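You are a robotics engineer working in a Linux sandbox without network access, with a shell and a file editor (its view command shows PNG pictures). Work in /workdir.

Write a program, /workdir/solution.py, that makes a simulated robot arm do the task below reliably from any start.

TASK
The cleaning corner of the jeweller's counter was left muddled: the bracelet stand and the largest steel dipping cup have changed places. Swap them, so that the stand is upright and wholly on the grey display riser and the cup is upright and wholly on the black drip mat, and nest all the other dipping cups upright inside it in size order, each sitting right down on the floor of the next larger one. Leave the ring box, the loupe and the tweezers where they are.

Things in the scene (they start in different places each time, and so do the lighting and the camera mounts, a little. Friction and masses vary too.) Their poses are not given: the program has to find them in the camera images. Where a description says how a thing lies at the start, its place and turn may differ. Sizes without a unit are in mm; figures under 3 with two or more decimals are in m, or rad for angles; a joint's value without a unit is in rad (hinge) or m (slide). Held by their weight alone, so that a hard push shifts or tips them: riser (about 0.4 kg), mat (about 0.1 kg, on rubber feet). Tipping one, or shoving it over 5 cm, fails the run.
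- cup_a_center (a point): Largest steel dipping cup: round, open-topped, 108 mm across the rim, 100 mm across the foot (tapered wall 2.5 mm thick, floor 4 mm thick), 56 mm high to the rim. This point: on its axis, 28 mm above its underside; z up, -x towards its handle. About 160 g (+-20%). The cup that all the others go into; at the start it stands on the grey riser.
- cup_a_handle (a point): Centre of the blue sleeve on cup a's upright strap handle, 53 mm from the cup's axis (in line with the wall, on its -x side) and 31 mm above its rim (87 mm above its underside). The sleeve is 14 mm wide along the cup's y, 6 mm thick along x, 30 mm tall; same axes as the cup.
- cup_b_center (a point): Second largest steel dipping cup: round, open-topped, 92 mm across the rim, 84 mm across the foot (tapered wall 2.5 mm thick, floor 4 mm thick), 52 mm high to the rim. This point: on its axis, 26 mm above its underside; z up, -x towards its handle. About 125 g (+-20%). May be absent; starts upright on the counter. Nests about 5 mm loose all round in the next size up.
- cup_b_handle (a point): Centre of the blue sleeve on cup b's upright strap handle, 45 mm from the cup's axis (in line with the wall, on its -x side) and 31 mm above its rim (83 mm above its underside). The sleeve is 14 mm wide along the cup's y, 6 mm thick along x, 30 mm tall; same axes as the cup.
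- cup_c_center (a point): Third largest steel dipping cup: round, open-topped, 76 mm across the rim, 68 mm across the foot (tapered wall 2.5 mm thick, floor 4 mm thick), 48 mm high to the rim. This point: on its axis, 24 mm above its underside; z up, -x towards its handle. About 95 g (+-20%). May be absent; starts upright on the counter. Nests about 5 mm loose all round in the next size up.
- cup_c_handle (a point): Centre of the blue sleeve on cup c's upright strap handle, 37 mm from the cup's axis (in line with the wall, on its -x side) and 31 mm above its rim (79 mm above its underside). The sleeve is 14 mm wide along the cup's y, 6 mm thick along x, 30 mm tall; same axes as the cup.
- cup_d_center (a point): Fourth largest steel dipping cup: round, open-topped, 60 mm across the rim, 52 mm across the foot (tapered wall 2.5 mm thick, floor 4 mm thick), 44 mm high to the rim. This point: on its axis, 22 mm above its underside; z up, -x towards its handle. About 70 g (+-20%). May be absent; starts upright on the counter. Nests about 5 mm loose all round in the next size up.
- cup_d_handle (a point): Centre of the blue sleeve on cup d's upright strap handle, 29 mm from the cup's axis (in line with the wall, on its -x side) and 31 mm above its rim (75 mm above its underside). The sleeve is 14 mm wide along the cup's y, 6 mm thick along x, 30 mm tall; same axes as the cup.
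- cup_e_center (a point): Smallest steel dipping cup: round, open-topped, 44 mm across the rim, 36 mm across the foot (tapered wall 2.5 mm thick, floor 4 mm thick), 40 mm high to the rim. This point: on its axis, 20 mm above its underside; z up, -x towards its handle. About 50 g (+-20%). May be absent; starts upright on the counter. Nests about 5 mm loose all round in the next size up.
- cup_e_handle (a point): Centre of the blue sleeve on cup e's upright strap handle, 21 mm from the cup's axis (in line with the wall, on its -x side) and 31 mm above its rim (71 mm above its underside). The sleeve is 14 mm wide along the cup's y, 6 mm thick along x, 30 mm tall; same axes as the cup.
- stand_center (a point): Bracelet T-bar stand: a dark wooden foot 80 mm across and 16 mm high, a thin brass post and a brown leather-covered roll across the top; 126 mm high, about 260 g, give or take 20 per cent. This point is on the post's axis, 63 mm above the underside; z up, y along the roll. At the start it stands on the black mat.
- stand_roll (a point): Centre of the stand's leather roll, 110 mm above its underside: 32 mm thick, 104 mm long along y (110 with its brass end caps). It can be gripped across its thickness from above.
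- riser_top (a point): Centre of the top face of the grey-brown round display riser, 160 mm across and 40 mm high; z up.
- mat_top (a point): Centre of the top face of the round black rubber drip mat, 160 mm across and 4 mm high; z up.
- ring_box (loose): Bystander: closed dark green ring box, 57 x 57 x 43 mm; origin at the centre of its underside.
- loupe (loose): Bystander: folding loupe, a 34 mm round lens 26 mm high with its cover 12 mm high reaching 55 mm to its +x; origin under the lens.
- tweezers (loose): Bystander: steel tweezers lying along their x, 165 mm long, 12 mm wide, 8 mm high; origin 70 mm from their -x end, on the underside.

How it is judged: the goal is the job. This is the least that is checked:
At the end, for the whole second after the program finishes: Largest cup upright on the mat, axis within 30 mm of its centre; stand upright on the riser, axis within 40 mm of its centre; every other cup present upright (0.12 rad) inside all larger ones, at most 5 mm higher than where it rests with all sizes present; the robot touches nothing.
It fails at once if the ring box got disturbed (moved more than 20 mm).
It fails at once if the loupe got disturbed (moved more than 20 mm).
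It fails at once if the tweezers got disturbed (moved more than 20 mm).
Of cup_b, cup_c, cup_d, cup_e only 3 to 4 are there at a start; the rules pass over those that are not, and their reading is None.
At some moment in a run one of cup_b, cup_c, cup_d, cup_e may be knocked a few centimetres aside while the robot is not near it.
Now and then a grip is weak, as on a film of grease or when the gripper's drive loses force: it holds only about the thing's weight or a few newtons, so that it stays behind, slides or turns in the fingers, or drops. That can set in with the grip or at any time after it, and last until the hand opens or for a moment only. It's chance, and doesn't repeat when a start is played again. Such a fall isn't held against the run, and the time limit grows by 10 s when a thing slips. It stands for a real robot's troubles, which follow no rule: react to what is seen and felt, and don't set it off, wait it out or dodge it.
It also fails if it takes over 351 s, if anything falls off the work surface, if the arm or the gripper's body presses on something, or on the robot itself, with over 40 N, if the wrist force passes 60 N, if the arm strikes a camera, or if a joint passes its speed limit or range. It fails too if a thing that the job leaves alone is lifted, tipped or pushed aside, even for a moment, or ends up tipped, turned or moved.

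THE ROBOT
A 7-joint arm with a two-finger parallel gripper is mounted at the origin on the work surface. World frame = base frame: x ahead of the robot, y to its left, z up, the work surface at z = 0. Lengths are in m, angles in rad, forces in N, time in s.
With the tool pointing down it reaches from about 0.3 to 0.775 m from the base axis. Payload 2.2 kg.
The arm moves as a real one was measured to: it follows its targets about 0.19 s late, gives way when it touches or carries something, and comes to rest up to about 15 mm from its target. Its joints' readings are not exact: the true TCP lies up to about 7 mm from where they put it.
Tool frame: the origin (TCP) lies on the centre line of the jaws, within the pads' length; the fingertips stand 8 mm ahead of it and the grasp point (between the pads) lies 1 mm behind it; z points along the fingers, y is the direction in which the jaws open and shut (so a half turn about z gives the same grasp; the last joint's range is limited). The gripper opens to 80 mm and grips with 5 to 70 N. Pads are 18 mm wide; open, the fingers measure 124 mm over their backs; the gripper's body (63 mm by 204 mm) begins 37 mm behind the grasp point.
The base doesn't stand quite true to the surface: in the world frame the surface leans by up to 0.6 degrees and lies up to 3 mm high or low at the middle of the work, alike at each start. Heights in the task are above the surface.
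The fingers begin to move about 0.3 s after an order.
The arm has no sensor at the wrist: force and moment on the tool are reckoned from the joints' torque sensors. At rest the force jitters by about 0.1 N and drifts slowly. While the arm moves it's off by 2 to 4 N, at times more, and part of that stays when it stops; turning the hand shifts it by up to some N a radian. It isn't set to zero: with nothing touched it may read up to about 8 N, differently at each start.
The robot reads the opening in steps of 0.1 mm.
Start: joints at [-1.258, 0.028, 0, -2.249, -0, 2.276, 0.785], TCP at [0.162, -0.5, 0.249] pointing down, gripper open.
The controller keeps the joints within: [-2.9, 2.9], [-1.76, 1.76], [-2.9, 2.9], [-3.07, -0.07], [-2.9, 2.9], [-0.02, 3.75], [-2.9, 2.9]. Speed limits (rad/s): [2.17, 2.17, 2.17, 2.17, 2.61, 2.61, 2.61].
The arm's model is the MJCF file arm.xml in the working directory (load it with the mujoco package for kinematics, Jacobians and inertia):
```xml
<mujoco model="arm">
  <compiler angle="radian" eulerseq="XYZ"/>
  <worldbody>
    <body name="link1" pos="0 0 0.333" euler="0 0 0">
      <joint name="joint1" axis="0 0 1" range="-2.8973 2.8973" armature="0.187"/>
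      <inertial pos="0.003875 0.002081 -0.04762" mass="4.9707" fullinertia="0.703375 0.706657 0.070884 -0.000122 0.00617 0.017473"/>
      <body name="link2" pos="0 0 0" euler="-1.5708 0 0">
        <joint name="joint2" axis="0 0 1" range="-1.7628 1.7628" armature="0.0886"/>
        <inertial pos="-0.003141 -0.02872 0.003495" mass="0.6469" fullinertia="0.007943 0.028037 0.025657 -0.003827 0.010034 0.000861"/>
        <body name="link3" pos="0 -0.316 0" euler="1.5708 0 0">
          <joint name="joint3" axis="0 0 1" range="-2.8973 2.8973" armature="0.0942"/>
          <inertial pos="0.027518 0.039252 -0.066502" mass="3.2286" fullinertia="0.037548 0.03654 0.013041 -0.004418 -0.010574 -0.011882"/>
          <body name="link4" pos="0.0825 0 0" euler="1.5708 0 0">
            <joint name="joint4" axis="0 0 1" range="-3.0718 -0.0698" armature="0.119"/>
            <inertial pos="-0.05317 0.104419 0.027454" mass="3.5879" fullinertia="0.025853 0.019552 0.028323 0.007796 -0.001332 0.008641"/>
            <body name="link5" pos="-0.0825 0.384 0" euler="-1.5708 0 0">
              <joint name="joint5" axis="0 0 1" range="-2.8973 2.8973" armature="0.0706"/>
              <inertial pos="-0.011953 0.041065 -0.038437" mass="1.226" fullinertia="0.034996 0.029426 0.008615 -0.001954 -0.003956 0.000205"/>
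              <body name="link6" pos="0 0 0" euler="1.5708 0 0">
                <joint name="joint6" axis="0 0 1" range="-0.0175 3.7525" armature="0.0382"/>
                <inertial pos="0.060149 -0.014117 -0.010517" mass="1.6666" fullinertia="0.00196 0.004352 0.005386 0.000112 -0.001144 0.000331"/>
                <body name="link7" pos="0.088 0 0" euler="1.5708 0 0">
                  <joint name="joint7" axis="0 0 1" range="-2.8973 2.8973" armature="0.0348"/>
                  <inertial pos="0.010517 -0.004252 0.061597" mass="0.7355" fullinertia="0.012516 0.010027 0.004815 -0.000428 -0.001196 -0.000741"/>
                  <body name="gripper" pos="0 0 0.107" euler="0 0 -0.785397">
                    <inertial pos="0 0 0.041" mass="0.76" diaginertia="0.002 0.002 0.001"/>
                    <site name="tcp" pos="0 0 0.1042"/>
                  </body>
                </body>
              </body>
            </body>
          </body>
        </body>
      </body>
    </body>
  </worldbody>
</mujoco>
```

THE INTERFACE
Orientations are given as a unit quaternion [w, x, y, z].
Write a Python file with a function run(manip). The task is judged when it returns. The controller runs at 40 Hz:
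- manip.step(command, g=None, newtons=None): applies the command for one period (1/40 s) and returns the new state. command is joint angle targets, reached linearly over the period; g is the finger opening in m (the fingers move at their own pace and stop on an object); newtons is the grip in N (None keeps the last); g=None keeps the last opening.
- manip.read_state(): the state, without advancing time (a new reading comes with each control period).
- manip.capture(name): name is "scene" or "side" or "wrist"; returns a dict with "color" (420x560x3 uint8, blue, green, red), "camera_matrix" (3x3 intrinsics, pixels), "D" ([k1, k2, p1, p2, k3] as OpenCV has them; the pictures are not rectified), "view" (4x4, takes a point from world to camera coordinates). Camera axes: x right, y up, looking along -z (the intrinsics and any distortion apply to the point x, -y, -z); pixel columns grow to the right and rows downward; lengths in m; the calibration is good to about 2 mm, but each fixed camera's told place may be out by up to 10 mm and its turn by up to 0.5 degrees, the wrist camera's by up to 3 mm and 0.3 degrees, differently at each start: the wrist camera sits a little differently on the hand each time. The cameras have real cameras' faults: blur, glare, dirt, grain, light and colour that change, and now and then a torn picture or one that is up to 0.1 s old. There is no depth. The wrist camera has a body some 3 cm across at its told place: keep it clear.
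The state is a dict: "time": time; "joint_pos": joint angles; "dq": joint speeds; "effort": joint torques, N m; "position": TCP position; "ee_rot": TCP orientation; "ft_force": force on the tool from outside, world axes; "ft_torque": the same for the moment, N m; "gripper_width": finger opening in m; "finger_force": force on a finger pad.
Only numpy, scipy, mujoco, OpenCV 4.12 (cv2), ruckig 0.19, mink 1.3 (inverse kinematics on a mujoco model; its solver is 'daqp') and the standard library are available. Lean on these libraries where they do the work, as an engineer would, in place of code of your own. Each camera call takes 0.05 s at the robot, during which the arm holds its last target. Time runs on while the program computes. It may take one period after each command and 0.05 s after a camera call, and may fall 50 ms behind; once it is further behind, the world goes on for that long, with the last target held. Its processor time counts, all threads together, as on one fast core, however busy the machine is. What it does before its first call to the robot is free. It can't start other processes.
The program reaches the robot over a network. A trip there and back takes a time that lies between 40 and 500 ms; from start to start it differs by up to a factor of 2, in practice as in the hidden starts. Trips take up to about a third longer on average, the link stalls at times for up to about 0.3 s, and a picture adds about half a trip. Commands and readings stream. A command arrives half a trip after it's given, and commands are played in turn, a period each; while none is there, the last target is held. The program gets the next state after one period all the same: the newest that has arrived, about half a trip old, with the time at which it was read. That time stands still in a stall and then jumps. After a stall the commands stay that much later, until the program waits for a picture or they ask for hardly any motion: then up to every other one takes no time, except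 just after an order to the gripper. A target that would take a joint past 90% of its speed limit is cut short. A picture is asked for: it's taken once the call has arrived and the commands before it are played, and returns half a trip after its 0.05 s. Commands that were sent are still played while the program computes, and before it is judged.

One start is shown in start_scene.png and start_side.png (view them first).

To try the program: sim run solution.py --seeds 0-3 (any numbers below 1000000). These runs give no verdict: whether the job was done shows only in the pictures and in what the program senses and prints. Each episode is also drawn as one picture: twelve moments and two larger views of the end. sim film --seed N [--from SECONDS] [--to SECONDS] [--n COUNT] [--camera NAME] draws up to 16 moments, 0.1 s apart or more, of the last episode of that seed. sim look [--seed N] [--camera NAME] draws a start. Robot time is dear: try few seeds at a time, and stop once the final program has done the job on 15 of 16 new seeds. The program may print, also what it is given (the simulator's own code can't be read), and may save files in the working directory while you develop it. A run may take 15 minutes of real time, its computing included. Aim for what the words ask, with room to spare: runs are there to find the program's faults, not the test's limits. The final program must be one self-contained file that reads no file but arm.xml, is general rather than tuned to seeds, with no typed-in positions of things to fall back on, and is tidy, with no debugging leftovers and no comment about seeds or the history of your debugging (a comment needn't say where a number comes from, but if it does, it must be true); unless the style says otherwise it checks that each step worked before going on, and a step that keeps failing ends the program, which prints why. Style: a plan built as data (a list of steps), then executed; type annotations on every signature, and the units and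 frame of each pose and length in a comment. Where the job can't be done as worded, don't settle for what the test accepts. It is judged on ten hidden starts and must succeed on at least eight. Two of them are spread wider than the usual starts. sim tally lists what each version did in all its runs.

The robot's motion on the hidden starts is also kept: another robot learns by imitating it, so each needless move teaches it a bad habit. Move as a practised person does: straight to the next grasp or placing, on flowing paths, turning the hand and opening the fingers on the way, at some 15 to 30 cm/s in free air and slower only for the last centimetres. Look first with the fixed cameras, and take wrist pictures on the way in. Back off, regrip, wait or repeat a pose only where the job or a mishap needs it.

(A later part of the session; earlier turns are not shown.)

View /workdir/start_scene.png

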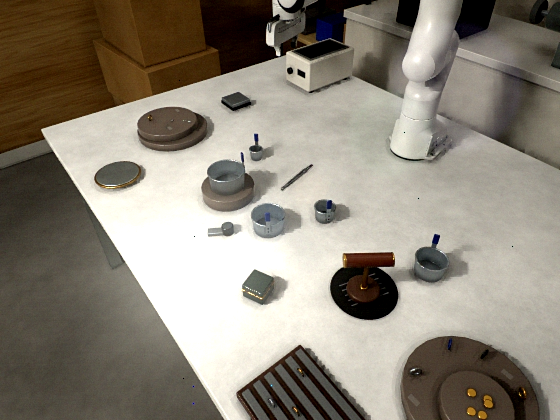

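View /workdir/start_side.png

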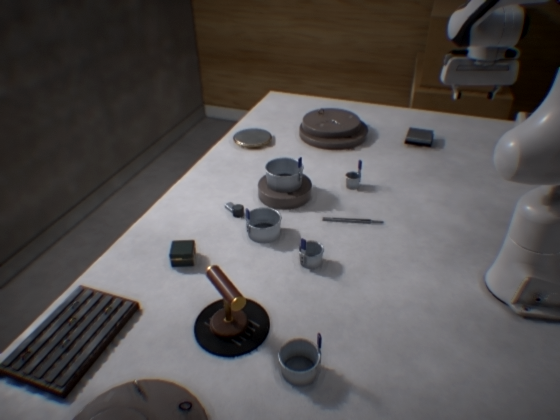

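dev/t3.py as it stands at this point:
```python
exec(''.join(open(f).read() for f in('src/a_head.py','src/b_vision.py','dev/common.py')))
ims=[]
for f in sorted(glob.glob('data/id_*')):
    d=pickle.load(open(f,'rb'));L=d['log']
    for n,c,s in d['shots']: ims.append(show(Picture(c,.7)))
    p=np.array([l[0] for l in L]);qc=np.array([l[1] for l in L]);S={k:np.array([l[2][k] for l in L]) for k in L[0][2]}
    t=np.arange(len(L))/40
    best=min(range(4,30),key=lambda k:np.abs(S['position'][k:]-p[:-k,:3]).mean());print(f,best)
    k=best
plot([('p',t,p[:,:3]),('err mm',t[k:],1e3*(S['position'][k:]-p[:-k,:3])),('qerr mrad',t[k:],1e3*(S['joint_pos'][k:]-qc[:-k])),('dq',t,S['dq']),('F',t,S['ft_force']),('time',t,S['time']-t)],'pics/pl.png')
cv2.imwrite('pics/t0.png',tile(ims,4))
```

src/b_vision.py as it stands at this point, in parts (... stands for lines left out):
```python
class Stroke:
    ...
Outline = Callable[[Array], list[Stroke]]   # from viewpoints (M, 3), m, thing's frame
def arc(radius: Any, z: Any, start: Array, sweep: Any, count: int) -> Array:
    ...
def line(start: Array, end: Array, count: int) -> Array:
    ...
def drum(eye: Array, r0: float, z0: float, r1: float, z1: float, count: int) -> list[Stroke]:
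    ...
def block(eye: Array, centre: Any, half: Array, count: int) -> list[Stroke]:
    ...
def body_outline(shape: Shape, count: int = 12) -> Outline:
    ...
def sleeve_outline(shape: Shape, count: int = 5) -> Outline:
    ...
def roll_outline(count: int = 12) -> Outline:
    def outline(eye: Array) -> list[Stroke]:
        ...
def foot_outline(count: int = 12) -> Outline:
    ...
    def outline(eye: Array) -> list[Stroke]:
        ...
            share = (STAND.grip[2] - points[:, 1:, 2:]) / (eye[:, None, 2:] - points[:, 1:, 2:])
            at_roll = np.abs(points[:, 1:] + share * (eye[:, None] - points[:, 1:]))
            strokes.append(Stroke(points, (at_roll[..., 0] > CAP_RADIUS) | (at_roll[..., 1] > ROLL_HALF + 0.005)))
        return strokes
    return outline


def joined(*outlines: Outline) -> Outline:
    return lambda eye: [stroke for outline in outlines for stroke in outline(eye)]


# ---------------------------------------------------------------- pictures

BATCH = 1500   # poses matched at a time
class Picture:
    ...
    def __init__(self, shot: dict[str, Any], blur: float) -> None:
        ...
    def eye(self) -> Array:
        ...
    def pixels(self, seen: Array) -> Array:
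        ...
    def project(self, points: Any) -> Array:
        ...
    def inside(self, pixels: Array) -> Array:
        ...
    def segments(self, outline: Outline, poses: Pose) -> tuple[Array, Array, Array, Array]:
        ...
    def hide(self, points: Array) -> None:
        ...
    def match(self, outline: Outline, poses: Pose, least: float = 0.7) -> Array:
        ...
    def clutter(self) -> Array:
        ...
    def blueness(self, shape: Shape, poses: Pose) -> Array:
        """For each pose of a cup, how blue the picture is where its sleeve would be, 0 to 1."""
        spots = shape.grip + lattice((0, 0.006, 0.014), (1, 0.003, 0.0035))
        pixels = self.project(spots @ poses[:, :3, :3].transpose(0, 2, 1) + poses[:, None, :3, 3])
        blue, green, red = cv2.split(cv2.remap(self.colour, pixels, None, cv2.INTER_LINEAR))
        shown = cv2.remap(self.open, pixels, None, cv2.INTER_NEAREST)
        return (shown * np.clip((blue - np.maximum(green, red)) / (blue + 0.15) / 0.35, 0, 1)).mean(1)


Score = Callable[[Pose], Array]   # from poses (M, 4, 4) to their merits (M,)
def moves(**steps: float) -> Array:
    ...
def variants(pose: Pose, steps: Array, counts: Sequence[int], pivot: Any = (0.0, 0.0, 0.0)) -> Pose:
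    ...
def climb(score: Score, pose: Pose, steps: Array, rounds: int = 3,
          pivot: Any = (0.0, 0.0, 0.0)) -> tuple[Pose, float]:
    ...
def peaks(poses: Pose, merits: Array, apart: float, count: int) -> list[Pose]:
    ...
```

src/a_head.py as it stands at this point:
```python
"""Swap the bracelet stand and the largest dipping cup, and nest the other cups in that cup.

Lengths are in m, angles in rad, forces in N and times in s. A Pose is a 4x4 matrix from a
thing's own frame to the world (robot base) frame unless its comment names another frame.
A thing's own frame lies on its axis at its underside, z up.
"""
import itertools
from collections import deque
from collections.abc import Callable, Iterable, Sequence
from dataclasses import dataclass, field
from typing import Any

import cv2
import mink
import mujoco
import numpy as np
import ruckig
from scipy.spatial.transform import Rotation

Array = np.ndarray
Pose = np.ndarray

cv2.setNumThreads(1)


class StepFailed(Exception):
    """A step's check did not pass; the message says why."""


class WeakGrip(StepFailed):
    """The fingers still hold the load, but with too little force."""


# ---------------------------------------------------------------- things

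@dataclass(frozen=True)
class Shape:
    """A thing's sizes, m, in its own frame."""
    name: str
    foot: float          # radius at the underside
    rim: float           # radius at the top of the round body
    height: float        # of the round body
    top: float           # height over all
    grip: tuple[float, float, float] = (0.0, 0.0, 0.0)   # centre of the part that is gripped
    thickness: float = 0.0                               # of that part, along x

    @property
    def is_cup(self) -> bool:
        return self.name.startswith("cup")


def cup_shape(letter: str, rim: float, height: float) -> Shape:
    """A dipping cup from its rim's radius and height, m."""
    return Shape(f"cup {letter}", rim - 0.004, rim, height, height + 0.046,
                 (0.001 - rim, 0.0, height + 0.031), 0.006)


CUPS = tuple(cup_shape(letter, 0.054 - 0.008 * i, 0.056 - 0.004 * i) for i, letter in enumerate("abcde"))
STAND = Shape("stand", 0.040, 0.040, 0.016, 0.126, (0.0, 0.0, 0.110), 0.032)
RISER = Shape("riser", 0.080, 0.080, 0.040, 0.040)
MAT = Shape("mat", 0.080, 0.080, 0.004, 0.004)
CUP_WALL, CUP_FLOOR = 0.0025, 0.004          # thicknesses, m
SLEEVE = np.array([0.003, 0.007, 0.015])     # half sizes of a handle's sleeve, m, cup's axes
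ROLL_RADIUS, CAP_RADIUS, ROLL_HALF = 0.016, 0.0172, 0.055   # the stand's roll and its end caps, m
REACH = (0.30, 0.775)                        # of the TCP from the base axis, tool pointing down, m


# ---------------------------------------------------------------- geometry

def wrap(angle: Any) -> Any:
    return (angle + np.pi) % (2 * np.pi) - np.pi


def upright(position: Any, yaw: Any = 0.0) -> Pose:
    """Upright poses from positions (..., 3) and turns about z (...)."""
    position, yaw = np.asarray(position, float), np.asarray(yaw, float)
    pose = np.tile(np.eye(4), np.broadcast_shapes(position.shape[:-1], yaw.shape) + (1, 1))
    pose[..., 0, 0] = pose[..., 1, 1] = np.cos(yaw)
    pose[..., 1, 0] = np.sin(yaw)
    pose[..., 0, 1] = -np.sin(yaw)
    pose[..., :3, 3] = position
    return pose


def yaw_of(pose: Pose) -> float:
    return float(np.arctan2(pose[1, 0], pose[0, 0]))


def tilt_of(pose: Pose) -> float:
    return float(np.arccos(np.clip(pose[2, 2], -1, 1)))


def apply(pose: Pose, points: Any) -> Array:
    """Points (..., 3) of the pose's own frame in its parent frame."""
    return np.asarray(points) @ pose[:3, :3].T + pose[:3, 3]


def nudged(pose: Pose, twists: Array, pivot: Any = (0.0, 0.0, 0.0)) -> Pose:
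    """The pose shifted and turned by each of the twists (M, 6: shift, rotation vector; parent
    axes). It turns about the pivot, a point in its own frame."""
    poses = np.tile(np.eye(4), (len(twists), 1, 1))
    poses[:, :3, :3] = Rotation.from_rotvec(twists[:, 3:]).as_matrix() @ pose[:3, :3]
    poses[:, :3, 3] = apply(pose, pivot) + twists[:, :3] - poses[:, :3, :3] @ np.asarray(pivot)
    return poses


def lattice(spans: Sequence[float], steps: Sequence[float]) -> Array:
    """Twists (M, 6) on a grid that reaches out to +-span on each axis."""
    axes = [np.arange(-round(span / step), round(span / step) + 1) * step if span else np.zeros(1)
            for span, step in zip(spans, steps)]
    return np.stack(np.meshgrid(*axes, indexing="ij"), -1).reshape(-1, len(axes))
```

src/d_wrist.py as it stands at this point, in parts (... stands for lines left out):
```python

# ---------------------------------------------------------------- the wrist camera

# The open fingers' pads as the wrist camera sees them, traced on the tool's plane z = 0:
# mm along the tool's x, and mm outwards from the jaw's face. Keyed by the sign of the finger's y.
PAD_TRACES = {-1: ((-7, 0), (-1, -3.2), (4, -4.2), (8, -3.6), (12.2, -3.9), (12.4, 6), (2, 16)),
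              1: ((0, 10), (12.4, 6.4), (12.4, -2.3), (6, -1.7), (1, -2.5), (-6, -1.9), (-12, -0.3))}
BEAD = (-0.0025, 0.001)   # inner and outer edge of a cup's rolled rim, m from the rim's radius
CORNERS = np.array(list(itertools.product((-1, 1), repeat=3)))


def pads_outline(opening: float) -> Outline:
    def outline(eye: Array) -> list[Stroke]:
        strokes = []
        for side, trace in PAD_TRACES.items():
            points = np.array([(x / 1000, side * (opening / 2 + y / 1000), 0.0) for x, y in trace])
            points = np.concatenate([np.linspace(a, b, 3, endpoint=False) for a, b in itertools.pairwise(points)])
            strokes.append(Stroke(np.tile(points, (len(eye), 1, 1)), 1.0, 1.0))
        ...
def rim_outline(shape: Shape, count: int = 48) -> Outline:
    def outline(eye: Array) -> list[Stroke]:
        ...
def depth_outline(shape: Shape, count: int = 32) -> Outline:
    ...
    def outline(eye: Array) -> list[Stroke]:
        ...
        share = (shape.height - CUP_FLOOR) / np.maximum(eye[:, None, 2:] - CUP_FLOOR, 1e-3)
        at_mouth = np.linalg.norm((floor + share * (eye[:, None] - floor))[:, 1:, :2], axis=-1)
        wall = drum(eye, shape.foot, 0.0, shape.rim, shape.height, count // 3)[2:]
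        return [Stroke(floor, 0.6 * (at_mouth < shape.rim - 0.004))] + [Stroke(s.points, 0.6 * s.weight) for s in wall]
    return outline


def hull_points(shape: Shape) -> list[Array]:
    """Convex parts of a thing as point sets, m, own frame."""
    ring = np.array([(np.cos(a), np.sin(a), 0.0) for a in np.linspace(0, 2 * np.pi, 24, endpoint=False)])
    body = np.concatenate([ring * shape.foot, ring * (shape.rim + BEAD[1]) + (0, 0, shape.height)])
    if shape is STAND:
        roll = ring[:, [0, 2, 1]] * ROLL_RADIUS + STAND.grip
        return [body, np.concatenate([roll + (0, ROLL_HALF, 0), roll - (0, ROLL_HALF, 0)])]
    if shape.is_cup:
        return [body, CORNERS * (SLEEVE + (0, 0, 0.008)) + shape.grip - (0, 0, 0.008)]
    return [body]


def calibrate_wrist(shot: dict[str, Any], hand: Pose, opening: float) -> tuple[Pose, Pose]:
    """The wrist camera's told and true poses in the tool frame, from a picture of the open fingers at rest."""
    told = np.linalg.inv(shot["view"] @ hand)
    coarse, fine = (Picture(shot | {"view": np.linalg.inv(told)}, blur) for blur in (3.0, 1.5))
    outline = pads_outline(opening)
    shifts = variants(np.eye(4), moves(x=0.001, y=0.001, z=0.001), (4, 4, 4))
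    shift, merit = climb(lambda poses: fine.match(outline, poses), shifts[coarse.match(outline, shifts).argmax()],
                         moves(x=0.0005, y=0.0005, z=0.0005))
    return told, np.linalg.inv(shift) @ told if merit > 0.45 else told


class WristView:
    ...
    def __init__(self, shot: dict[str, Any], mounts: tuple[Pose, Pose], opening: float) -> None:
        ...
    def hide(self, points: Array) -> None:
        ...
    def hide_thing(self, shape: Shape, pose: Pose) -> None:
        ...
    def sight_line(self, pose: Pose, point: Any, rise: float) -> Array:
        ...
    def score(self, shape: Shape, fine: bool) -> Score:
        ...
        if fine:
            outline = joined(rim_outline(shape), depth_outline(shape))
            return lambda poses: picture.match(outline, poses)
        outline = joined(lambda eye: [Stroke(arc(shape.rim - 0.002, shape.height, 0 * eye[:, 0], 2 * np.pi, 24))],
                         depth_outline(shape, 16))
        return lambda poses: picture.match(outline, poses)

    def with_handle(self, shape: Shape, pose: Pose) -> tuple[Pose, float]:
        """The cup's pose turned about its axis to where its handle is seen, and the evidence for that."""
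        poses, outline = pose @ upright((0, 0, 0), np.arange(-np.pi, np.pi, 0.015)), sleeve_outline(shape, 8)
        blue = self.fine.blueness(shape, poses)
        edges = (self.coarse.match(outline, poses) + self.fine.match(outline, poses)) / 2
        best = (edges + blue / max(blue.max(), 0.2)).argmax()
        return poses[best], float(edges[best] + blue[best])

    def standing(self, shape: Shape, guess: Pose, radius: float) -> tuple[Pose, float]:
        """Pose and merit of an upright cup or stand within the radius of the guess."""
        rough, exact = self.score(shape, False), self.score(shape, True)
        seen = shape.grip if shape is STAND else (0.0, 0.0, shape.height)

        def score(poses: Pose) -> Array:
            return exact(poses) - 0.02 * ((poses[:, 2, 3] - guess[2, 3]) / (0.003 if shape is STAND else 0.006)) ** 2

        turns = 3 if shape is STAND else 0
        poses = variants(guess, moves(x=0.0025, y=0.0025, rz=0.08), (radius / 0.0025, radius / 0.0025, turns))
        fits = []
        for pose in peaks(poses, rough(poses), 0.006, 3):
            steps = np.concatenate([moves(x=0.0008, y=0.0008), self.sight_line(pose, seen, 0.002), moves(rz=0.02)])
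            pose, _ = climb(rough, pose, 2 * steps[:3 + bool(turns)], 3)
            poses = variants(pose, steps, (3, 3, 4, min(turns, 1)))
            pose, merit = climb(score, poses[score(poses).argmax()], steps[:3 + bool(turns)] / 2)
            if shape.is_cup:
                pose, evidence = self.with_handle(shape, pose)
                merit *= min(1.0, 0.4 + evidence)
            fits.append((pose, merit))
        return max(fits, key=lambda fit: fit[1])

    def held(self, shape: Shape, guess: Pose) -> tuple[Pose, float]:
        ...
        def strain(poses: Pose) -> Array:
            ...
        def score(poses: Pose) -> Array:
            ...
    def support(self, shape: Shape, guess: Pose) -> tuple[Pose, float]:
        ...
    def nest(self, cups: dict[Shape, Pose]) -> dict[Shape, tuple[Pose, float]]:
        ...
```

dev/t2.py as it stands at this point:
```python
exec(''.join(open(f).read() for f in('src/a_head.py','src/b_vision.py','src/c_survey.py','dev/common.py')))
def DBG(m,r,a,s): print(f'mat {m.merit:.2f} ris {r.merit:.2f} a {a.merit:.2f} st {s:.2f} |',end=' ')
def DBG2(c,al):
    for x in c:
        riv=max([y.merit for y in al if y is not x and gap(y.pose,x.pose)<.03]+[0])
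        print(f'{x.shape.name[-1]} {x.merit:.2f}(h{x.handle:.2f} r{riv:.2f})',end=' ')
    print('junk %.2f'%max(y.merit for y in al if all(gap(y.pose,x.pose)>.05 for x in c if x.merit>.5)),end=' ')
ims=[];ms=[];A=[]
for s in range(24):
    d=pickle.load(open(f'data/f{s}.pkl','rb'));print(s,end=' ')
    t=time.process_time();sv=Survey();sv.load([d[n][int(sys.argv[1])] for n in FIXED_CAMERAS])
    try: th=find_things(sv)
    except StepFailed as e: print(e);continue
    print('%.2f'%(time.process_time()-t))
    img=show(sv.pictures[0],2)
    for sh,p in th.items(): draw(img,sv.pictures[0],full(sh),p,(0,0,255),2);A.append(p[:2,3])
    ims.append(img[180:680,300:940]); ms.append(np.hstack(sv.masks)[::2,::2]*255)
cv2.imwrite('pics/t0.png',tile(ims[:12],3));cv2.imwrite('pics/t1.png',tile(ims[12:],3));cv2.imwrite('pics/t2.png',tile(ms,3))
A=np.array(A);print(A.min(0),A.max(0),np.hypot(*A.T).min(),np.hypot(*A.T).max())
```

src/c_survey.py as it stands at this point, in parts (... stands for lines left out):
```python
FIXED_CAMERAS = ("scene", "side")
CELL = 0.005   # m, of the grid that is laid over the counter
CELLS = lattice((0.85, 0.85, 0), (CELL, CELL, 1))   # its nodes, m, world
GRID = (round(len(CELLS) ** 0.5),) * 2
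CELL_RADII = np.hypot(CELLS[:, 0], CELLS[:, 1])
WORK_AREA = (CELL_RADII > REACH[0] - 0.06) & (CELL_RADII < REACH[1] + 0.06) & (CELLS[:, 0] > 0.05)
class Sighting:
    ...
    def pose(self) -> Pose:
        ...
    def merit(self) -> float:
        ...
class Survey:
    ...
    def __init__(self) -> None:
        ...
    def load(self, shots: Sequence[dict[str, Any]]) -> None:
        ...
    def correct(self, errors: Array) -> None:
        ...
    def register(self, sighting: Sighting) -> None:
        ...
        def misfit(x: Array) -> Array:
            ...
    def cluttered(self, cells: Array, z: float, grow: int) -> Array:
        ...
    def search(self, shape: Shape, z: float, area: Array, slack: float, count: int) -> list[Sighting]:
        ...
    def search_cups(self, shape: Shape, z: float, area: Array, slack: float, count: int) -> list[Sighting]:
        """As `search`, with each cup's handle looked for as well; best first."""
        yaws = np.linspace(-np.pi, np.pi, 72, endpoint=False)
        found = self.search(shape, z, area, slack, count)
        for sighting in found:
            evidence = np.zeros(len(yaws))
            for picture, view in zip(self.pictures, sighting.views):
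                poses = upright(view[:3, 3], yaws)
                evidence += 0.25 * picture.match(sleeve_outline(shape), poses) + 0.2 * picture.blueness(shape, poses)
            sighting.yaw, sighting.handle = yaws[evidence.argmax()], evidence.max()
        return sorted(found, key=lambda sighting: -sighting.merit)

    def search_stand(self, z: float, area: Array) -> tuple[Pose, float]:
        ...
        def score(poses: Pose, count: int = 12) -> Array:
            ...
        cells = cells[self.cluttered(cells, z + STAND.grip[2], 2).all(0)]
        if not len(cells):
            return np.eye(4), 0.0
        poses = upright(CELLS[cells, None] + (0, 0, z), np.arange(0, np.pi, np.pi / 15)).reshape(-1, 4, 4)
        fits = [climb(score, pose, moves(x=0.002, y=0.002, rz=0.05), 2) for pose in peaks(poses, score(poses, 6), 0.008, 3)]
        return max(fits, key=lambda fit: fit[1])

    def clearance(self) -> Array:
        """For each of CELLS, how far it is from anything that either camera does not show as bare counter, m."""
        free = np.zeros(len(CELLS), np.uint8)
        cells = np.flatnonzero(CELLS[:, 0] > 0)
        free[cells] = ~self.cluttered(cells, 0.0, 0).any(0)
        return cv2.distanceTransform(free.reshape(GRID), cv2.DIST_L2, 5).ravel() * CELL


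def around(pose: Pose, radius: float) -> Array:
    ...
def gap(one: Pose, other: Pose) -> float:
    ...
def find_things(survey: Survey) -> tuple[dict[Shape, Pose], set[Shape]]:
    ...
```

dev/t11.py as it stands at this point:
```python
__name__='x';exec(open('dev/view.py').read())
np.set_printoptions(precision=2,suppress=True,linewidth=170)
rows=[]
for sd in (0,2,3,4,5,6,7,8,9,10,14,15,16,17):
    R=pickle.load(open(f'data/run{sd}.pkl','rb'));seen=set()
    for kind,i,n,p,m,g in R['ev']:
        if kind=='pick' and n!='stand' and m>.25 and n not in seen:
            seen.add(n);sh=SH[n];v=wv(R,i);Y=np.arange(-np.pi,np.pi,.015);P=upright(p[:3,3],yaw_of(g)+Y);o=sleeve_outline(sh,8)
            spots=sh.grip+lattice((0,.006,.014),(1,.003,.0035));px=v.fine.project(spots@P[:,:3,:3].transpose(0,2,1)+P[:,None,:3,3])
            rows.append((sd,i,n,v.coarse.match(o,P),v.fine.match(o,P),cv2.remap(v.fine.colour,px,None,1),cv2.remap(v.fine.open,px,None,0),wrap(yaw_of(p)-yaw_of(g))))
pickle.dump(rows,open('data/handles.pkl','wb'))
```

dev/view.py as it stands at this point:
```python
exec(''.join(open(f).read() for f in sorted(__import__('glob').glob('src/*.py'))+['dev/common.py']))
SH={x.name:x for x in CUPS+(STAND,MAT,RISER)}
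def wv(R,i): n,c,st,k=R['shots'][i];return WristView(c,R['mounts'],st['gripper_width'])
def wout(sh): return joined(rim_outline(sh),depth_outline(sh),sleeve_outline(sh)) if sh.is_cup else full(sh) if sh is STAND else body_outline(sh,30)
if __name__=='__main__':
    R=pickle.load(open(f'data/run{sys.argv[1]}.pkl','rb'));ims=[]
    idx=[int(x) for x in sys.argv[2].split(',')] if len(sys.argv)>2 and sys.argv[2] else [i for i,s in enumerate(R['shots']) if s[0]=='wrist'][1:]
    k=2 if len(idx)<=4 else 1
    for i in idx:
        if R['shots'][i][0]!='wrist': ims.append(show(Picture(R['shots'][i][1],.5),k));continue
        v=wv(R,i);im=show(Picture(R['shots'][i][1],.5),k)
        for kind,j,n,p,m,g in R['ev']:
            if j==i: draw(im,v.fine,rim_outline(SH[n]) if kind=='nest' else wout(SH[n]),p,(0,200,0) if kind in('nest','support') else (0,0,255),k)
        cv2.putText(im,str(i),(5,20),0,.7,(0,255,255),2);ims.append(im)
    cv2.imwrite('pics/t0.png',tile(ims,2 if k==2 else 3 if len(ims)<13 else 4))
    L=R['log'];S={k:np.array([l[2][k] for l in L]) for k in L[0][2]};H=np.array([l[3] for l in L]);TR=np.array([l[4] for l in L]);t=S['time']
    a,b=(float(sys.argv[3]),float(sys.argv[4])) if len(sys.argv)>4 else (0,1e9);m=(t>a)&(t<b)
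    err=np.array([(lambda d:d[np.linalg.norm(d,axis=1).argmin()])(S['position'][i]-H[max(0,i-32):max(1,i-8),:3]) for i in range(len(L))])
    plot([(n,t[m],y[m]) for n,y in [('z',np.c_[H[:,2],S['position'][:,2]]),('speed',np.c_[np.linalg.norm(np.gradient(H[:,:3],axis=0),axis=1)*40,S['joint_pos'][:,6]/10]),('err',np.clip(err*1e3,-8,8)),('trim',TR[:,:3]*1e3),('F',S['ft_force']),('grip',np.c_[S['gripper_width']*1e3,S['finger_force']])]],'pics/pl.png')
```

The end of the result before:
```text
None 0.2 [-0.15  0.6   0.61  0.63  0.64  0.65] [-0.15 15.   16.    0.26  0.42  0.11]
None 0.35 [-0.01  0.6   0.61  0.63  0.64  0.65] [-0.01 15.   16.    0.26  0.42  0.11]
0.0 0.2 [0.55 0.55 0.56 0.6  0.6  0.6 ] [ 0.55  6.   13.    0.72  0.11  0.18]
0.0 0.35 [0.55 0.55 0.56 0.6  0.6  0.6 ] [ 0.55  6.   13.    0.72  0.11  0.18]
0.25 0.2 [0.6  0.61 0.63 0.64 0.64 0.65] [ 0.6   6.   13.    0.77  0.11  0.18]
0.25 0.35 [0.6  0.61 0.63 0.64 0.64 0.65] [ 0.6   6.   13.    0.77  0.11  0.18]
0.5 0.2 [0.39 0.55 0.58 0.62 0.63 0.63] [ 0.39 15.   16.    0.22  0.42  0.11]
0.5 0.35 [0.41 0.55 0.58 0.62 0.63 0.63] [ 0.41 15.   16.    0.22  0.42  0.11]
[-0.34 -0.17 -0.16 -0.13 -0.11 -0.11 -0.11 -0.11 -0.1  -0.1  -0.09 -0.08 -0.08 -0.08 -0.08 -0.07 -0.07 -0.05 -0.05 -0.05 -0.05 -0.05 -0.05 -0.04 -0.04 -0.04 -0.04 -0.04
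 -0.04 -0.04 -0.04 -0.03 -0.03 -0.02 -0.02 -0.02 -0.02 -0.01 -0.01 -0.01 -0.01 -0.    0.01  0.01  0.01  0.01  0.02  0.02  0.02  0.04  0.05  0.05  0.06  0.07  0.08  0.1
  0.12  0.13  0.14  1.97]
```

```bash
cd /workdir; python3 - <<'E'
exec(open('dev/sub.py').read())
sub('src/b_vision.py',"(blue - np.maximum(green, red))","(blue - 0.75 * green - 0.25 * red)",
'''def joined(''','''def whole_outline(shape: Shape, count: int = 12) -> Outline:
    """All of a cup or the stand, from any side."""
    if shape.is_cup:
        return joined(body_outline(shape, count), sleeve_outline(shape, count // 4 + 2))
    return joined(body_outline(shape, count), roll_outline(count),
                  lambda eye: drum(eye, POST_RADIUS, 0.025, POST_RADIUS, 0.09, count)[3:])


def joined(''')
sub('src/a_head.py',"REACH =","POST_RADIUS = 0.005                          # m\nREACH =",
'''def nudged(''','''def pitched(angle: float) -> Pose:
    """A turn about y."""
    pose = np.eye(4)
    pose[:3, :3] = Rotation.from_rotvec((0, angle, 0)).as_matrix()
    return pose


def lying(shape: Shape) -> Pose:
    """How a thing rests when it has fallen over, in a frame on the surface below its middle:
    its x is up (a cup lies on its handle), its z points along -x."""
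    pose = pitched(-np.pi / 2 + (0.09 if shape.is_cup else -0.245))
    points = apply(pose, np.concatenate(hull_points(shape)))
    pose[:3, 3] = -pose[0, 2] * (shape.height if shape.is_cup else shape.top) / 2, 0.0, -points[:, 2].min()
    return pose


def nudged(''')
s=open('src/d_wrist.py').read();i=s.index('def hull_points');j=s.index('def calibrate_wrist');hp=s[i:j]
sub('src/d_wrist.py',hp,'',"BEAD = (-0.0025, 0.001)   # inner and outer edge of a cup's rolled rim, m from the rim's radius\n","","CORNERS = np.array(list(itertools.product((-1, 1), repeat=3)))\n","")
sub('src/a_head.py',"def pitched(",hp+"def pitched(","SLEEVE =","BEAD = (-0.0025, 0.001)                      # a cup's rolled rim: inner and outer edge, m from its radius\nSLEEVE =",
"def wrap(","CORNERS = np.array(list(itertools.product((-1, 1), repeat=3)))\n\n\ndef wrap(")
between('src/d_wrist.py','    def with_handle','    def standing','''    def with_handle(self, shape: Shape, pose: Pose, merit: float) -> tuple[Pose, float]:
        """The cup's pose turned about its axis to where its handle is seen; its merit falls if none is."""
        turns, outline = np.arange(-np.pi, np.pi, 0.015), sleeve_outline(shape, 8)
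        poses = pose @ upright((0, 0, 0), turns)
        blue = self.fine.blueness(shape, poses)
        blue -= np.median(blue)
        edges = (self.coarse.match(outline, poses) + self.fine.match(outline, poses)) / 2
        best = (edges + blue / max(blue.max(), 0.35) - 0.15 * (np.abs(turns) > 0.7)).argmax()
        return poses[best], merit * min(1.0, 0.3 + float(edges[best] + blue[best]))

''')
sub('src/d_wrist.py','''            if shape.is_cup:
                pose, evidence = self.with_handle(shape, pose)
                merit *= min(1.0, 0.4 + evidence)
            fits.append((pose, merit))
        return max(fits, key=lambda fit: fit[1])
''','''            fits.append(self.with_handle(shape, pose, merit) if shape.is_cup else (pose, merit))
        return max(fits, key=lambda fit: fit[1])

    def leaning(self, shape: Shape, guess: Pose) -> tuple[Pose, float]:
        """Pose and merit of a cup near the guess that may lean on something."""
        rough, exact, mouth = self.score(shape, False), self.score(shape, True), (0.0, 0.0, shape.height)
        steps = np.concatenate([moves(x=0.003, y=0.003), self.sight_line(guess, mouth, 0.008), moves(rx=0.2, ry=0.2)])
        poses = variants(nudged(guess, steps[2:3] / 2)[0], steps, (9, 9, 1, 4, 4), mouth)
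        fits = []
        for pose in peaks(poses, rough(poses), 0.008, 10):
            pose, _ = climb(rough, pose, steps / 2, 3, mouth)
            fits.append(self.with_handle(shape, *climb(exact, pose, steps / 3, 6, mouth)))
        return max(fits, key=lambda fit: fit[1])

    def fallen(self, shape: Shape, guess: Pose) -> tuple[Pose, float]:
        """Pose and merit of a cup or the stand that lies on its side near the guess."""
        middle, outline = (0.0, 0.0, shape.top / 3), whole_outline(shape, 20)

        def score(poses: Pose, picture: Picture = self.fine) -> Array:
            blue = picture.blueness(shape, poses) if shape.is_cup else 0.0
            return picture.match(outline, poses) + 0.15 * blue - 0.02 * ((poses[:, 2, 3] - guess[2, 3]) / 0.005) ** 2

        poses = variants(guess, moves(x=0.003, y=0.003, rz=0.1), (13, 13, 4), middle)
        steps = np.concatenate([moves(x=0.001, y=0.001, rz=0.03), self.sight_line(guess, middle, 0.002)])
        fits = [climb(score, climb(lambda p: score(p, self.coarse), pose, 1.5 * steps, 3, middle)[0], steps, 4, middle)
                for pose in peaks(poses, self.coarse.match(whole_outline(shape), poses), 0.006, 5)]
        return max(fits, key=lambda fit: fit[1])
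''')
sub('src/c_survey.py',"                evidence += 0.25 * picture.match(sleeve_outline(shape), poses) + 0.2 * picture.blueness(shape, poses)",
"                blue = picture.blueness(shape, poses)\n                evidence += 0.25 * picture.match(sleeve_outline(shape), poses) + 0.22 * (blue - np.median(blue))",
'''    def clearance(''','''    def search_dropped(self, shape: Shape, z: float, area: Array) -> tuple[Pose, float]:
        """The best pose in the area, and its merit, for a cup or the stand that stands or lies on a surface at z."""
        def score(poses: Pose, count: int = 12) -> Array:
            return sum(0.5 * picture.match(whole_outline(shape, count), poses) for picture in self.pictures)

        def merit(pose: Pose) -> float:
            fits = [climb(lambda p: picture.match(whole_outline(shape), p), pose, moves(x=0.002, y=0.002), 2)
                    + (picture,) for picture in self.pictures]
            return np.mean([fit + (0.2 * picture.blueness(shape, view[None])[0] if shape.is_cup else 0.0)
                            for view, fit, picture in fits])

        if shape.is_cup:
            found = [cup.pose for cup in self.search_cups(shape, z, area, 0.02, 4)]
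        else:
            found = [self.search_stand(z, area)[0]]
        cells = np.flatnonzero(area)
        cells = cells[self.cluttered(cells, z + shape.foot * 0.8, 1).all(0)]
        if len(cells):
            poses = upright(CELLS[cells, None] + (0, 0, z), np.arange(0, 2 * np.pi, np.pi / 12)).reshape(-1, 4, 4) @ lying(shape)
            found += [climb(score, pose, moves(x=0.002, y=0.002, rz=0.07), 2, (0, 0, shape.top / 3))[0]
                      for pose in peaks(poses, score(poses, 6), 0.015, 8)]
        return max(((pose, merit(pose)) for pose in found), key=lambda fit: fit[1], default=(np.eye(4), 0.0))

    def clearance(''')
E
cat > dev/t12.py <<'E'
__name__='x';exec(open('dev/view.py').read())
def DBG(*a):pass
np.set_printoptions(precision=3,suppress=True,linewidth=170)
ims=[];wi=[]
for sd in (11,12,13,14,15,16,17):
    R=pickle.load(open(f'data/run{sd}.pkl','rb'));S=R['shots'];sv=Survey();sv.load([S[1][1],S[2][1]]);th,_=find_things(sv)
    sv.load([S[-2][1],S[-1][1]]);im=[show(p,1.5) for p in sv.pictures]
    for sh in ([STAND] if sd<14 else [c for c in CUPS if c in th]):
        t=time.process_time();area=WORK_AREA&~around(th[RISER],.08)
        p,m=sv.search_dropped(sh,0,area);t=time.process_time()-t;p2,m2=sv.search_dropped(sh,0,area&~around(p,.08))
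        print(sd,sh.name,'%.2f tilt %.2f next %.2f (%.1f)'%(m,tilt_of(p),m2,tilt_of(p2)),p[:3,3],'%.1f'%t)
        for a,pic in zip(im,sv.pictures):draw(a,pic,whole_outline(sh),p,(0,0,255),1.5)
        if tilt_of(p)>1:
            best=None
            for i,s in enumerate(S):
                if s[0]=='wrist' and i>3:
                    v=wv(R,i)
                    if v.fine.inside(v.fine.project(p[:3,3])):
                        q,mm=v.fallen(sh,upright((0,0,.005))@p)
                        if best is None or mm>best[1]: best=q,mm,v
            if best: q,mm,v=best;print('   wrist %.2f'%mm,(q-p)[:3,3]);a=show(v.fine);draw(a,v.fine,whole_outline(sh,20),q,(0,0,255));wi.append(a)
    ims.append(np.hstack([a[130:580,200:700] for a in im]))
cv2.imwrite('pics/t0.png',tile(ims,2));cv2.imwrite('pics/t1.png',tile(wi,3))
E
export OMP_NUM_THREADS=1 OPENBLAS_NUM_THREADS=1; python3 dev/t12.py
```

View /workdir/pics/t0.png

View /workdir/pics/t1.png

```text
11 stand 0.42 tilt 1.82 next 0.17 (1.8) [ 0.344 -0.126  0.044] 9.1
   wrist 0.43 [-0.003 -0.001 -0.   ]
12 stand 0.44 tilt 1.82 next 0.16 (1.8) [0.249 0.293 0.044] 8.9
   wrist 0.39 [0.004 0.004 0.004]
13 stand 0.49 tilt 0.00 next 0.16 (1.8) [0.447 0.136 0.   ] 8.9
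14 cup a 0.52 tilt 0.00 next 0.41 (0.0) [0.546 0.366 0.   ] 4.8
14 cup b 0.56 tilt 0.00 next 0.31 (0.0) [ 0.268 -0.164  0.   ] 4.7
14 cup c 0.58 tilt 0.00 next 0.27 (0.0) [ 0.408 -0.318  0.   ] 4.8
14 cup d 0.33 tilt 1.48 next 0.29 (1.5) [0.266 0.16  0.028] 4.9
   wrist 0.33 [ 0.002 -0.006 -0.   ]
14 cup e 0.34 tilt 1.48 next 0.30 (1.5) [0.257 0.148 0.02 ] 4.9
   wrist 0.25 [ 0.004 -0.005  0.006]
15 cup a 0.55 tilt 0.00 next 0.19 (0.0) [0.285 0.214 0.   ] 5.7
15 cup b 0.25 tilt 0.00 next 0.22 (0.0) [0.283 0.201 0.   ] 5.4
15 cup c 0.38 tilt 0.00 next 0.29 (0.0) [ 0.258 -0.285  0.   ] 5.7
15 cup d 0.35 tilt 0.00 next 0.24 (1.5) [0.63  0.074 0.   ] 5.8
16 cup a 0.48 tilt 0.00 next 0.23 (0.0) [0.292 0.184 0.   ] 5.6
16 cup b 0.32 tilt 0.00 next 0.28 (0.0) [ 0.387 -0.027  0.   ] 5.3
16 cup c 0.43 tilt 0.00 next 0.21 (0.0) [ 0.395 -0.025  0.   ] 5.4
16 cup d 0.24 tilt 1.48 next 0.24 (1.5) [0.532 0.042 0.028] 5.4
   wrist 0.24 [-0.015 -0.022  0.004]
16 cup e 0.32 tilt 1.48 next 0.25 (1.5) [0.522 0.037 0.02 ] 5.4
   wrist 0.39 [-0.001 -0.01   0.005]
17 cup a 0.56 tilt 0.00 next 0.24 (0.0) [0.448 0.007 0.   ] 4.9
17 cup b 0.54 tilt 0.00 next 0.28 (0.0) [0.686 0.094 0.   ] 4.5
17 cup d 0.56 tilt 0.00 next 0.27 (0.0) [0.397 0.352 0.   ] 4.6
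17 cup e 0.39 tilt 1.48 next 0.25 (0.0) [ 0.228 -0.21   0.02 ] 5.6
   wrist 0.32 [0.002 0.003 0.007]
```

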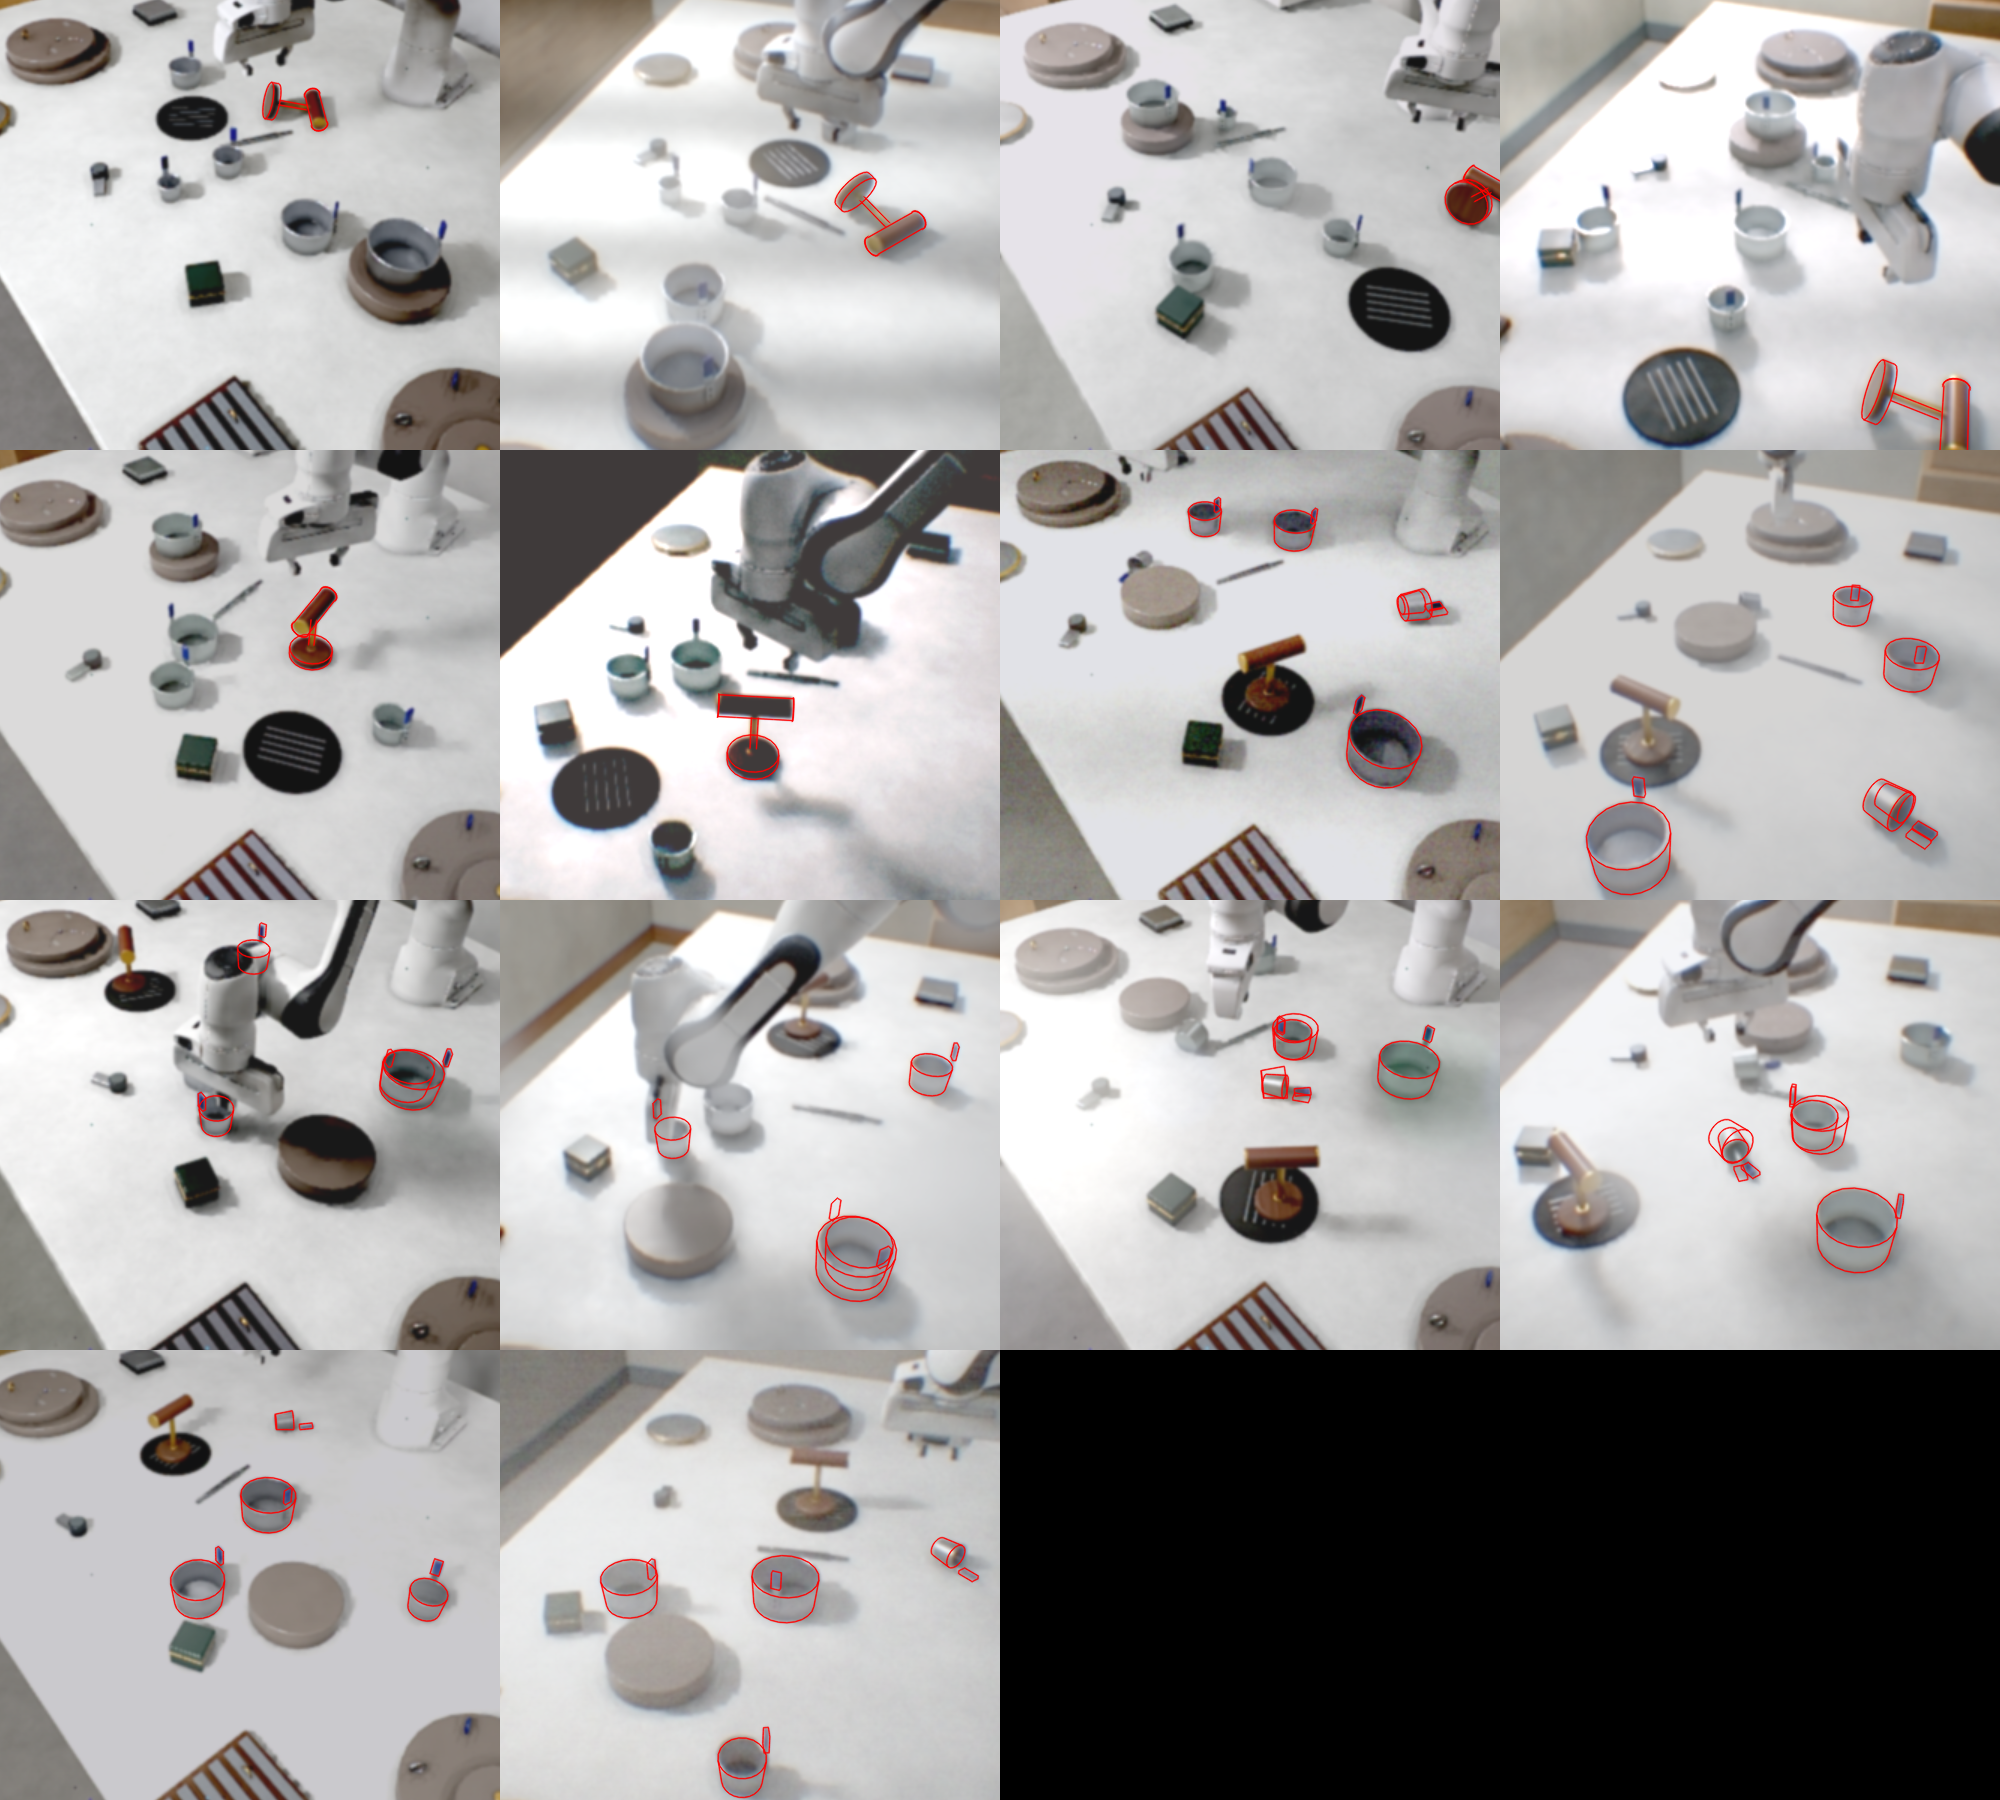

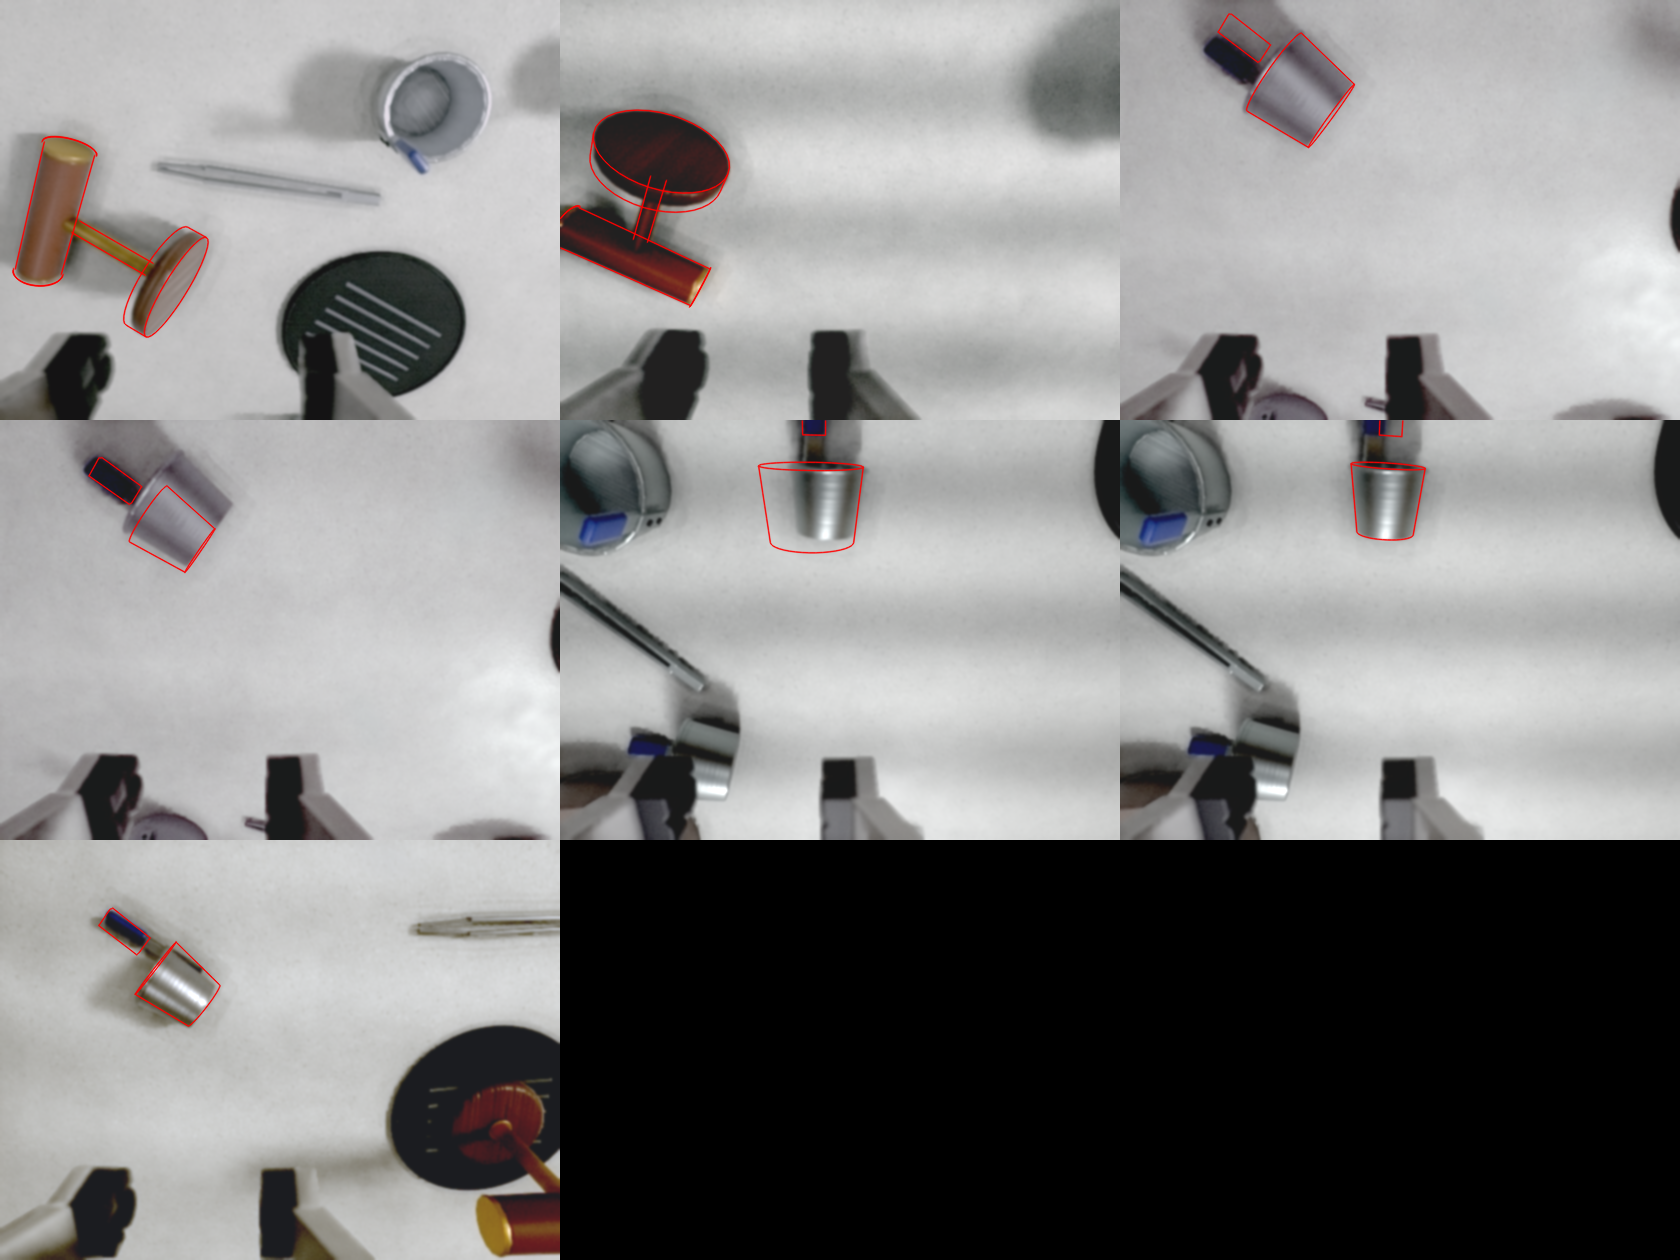

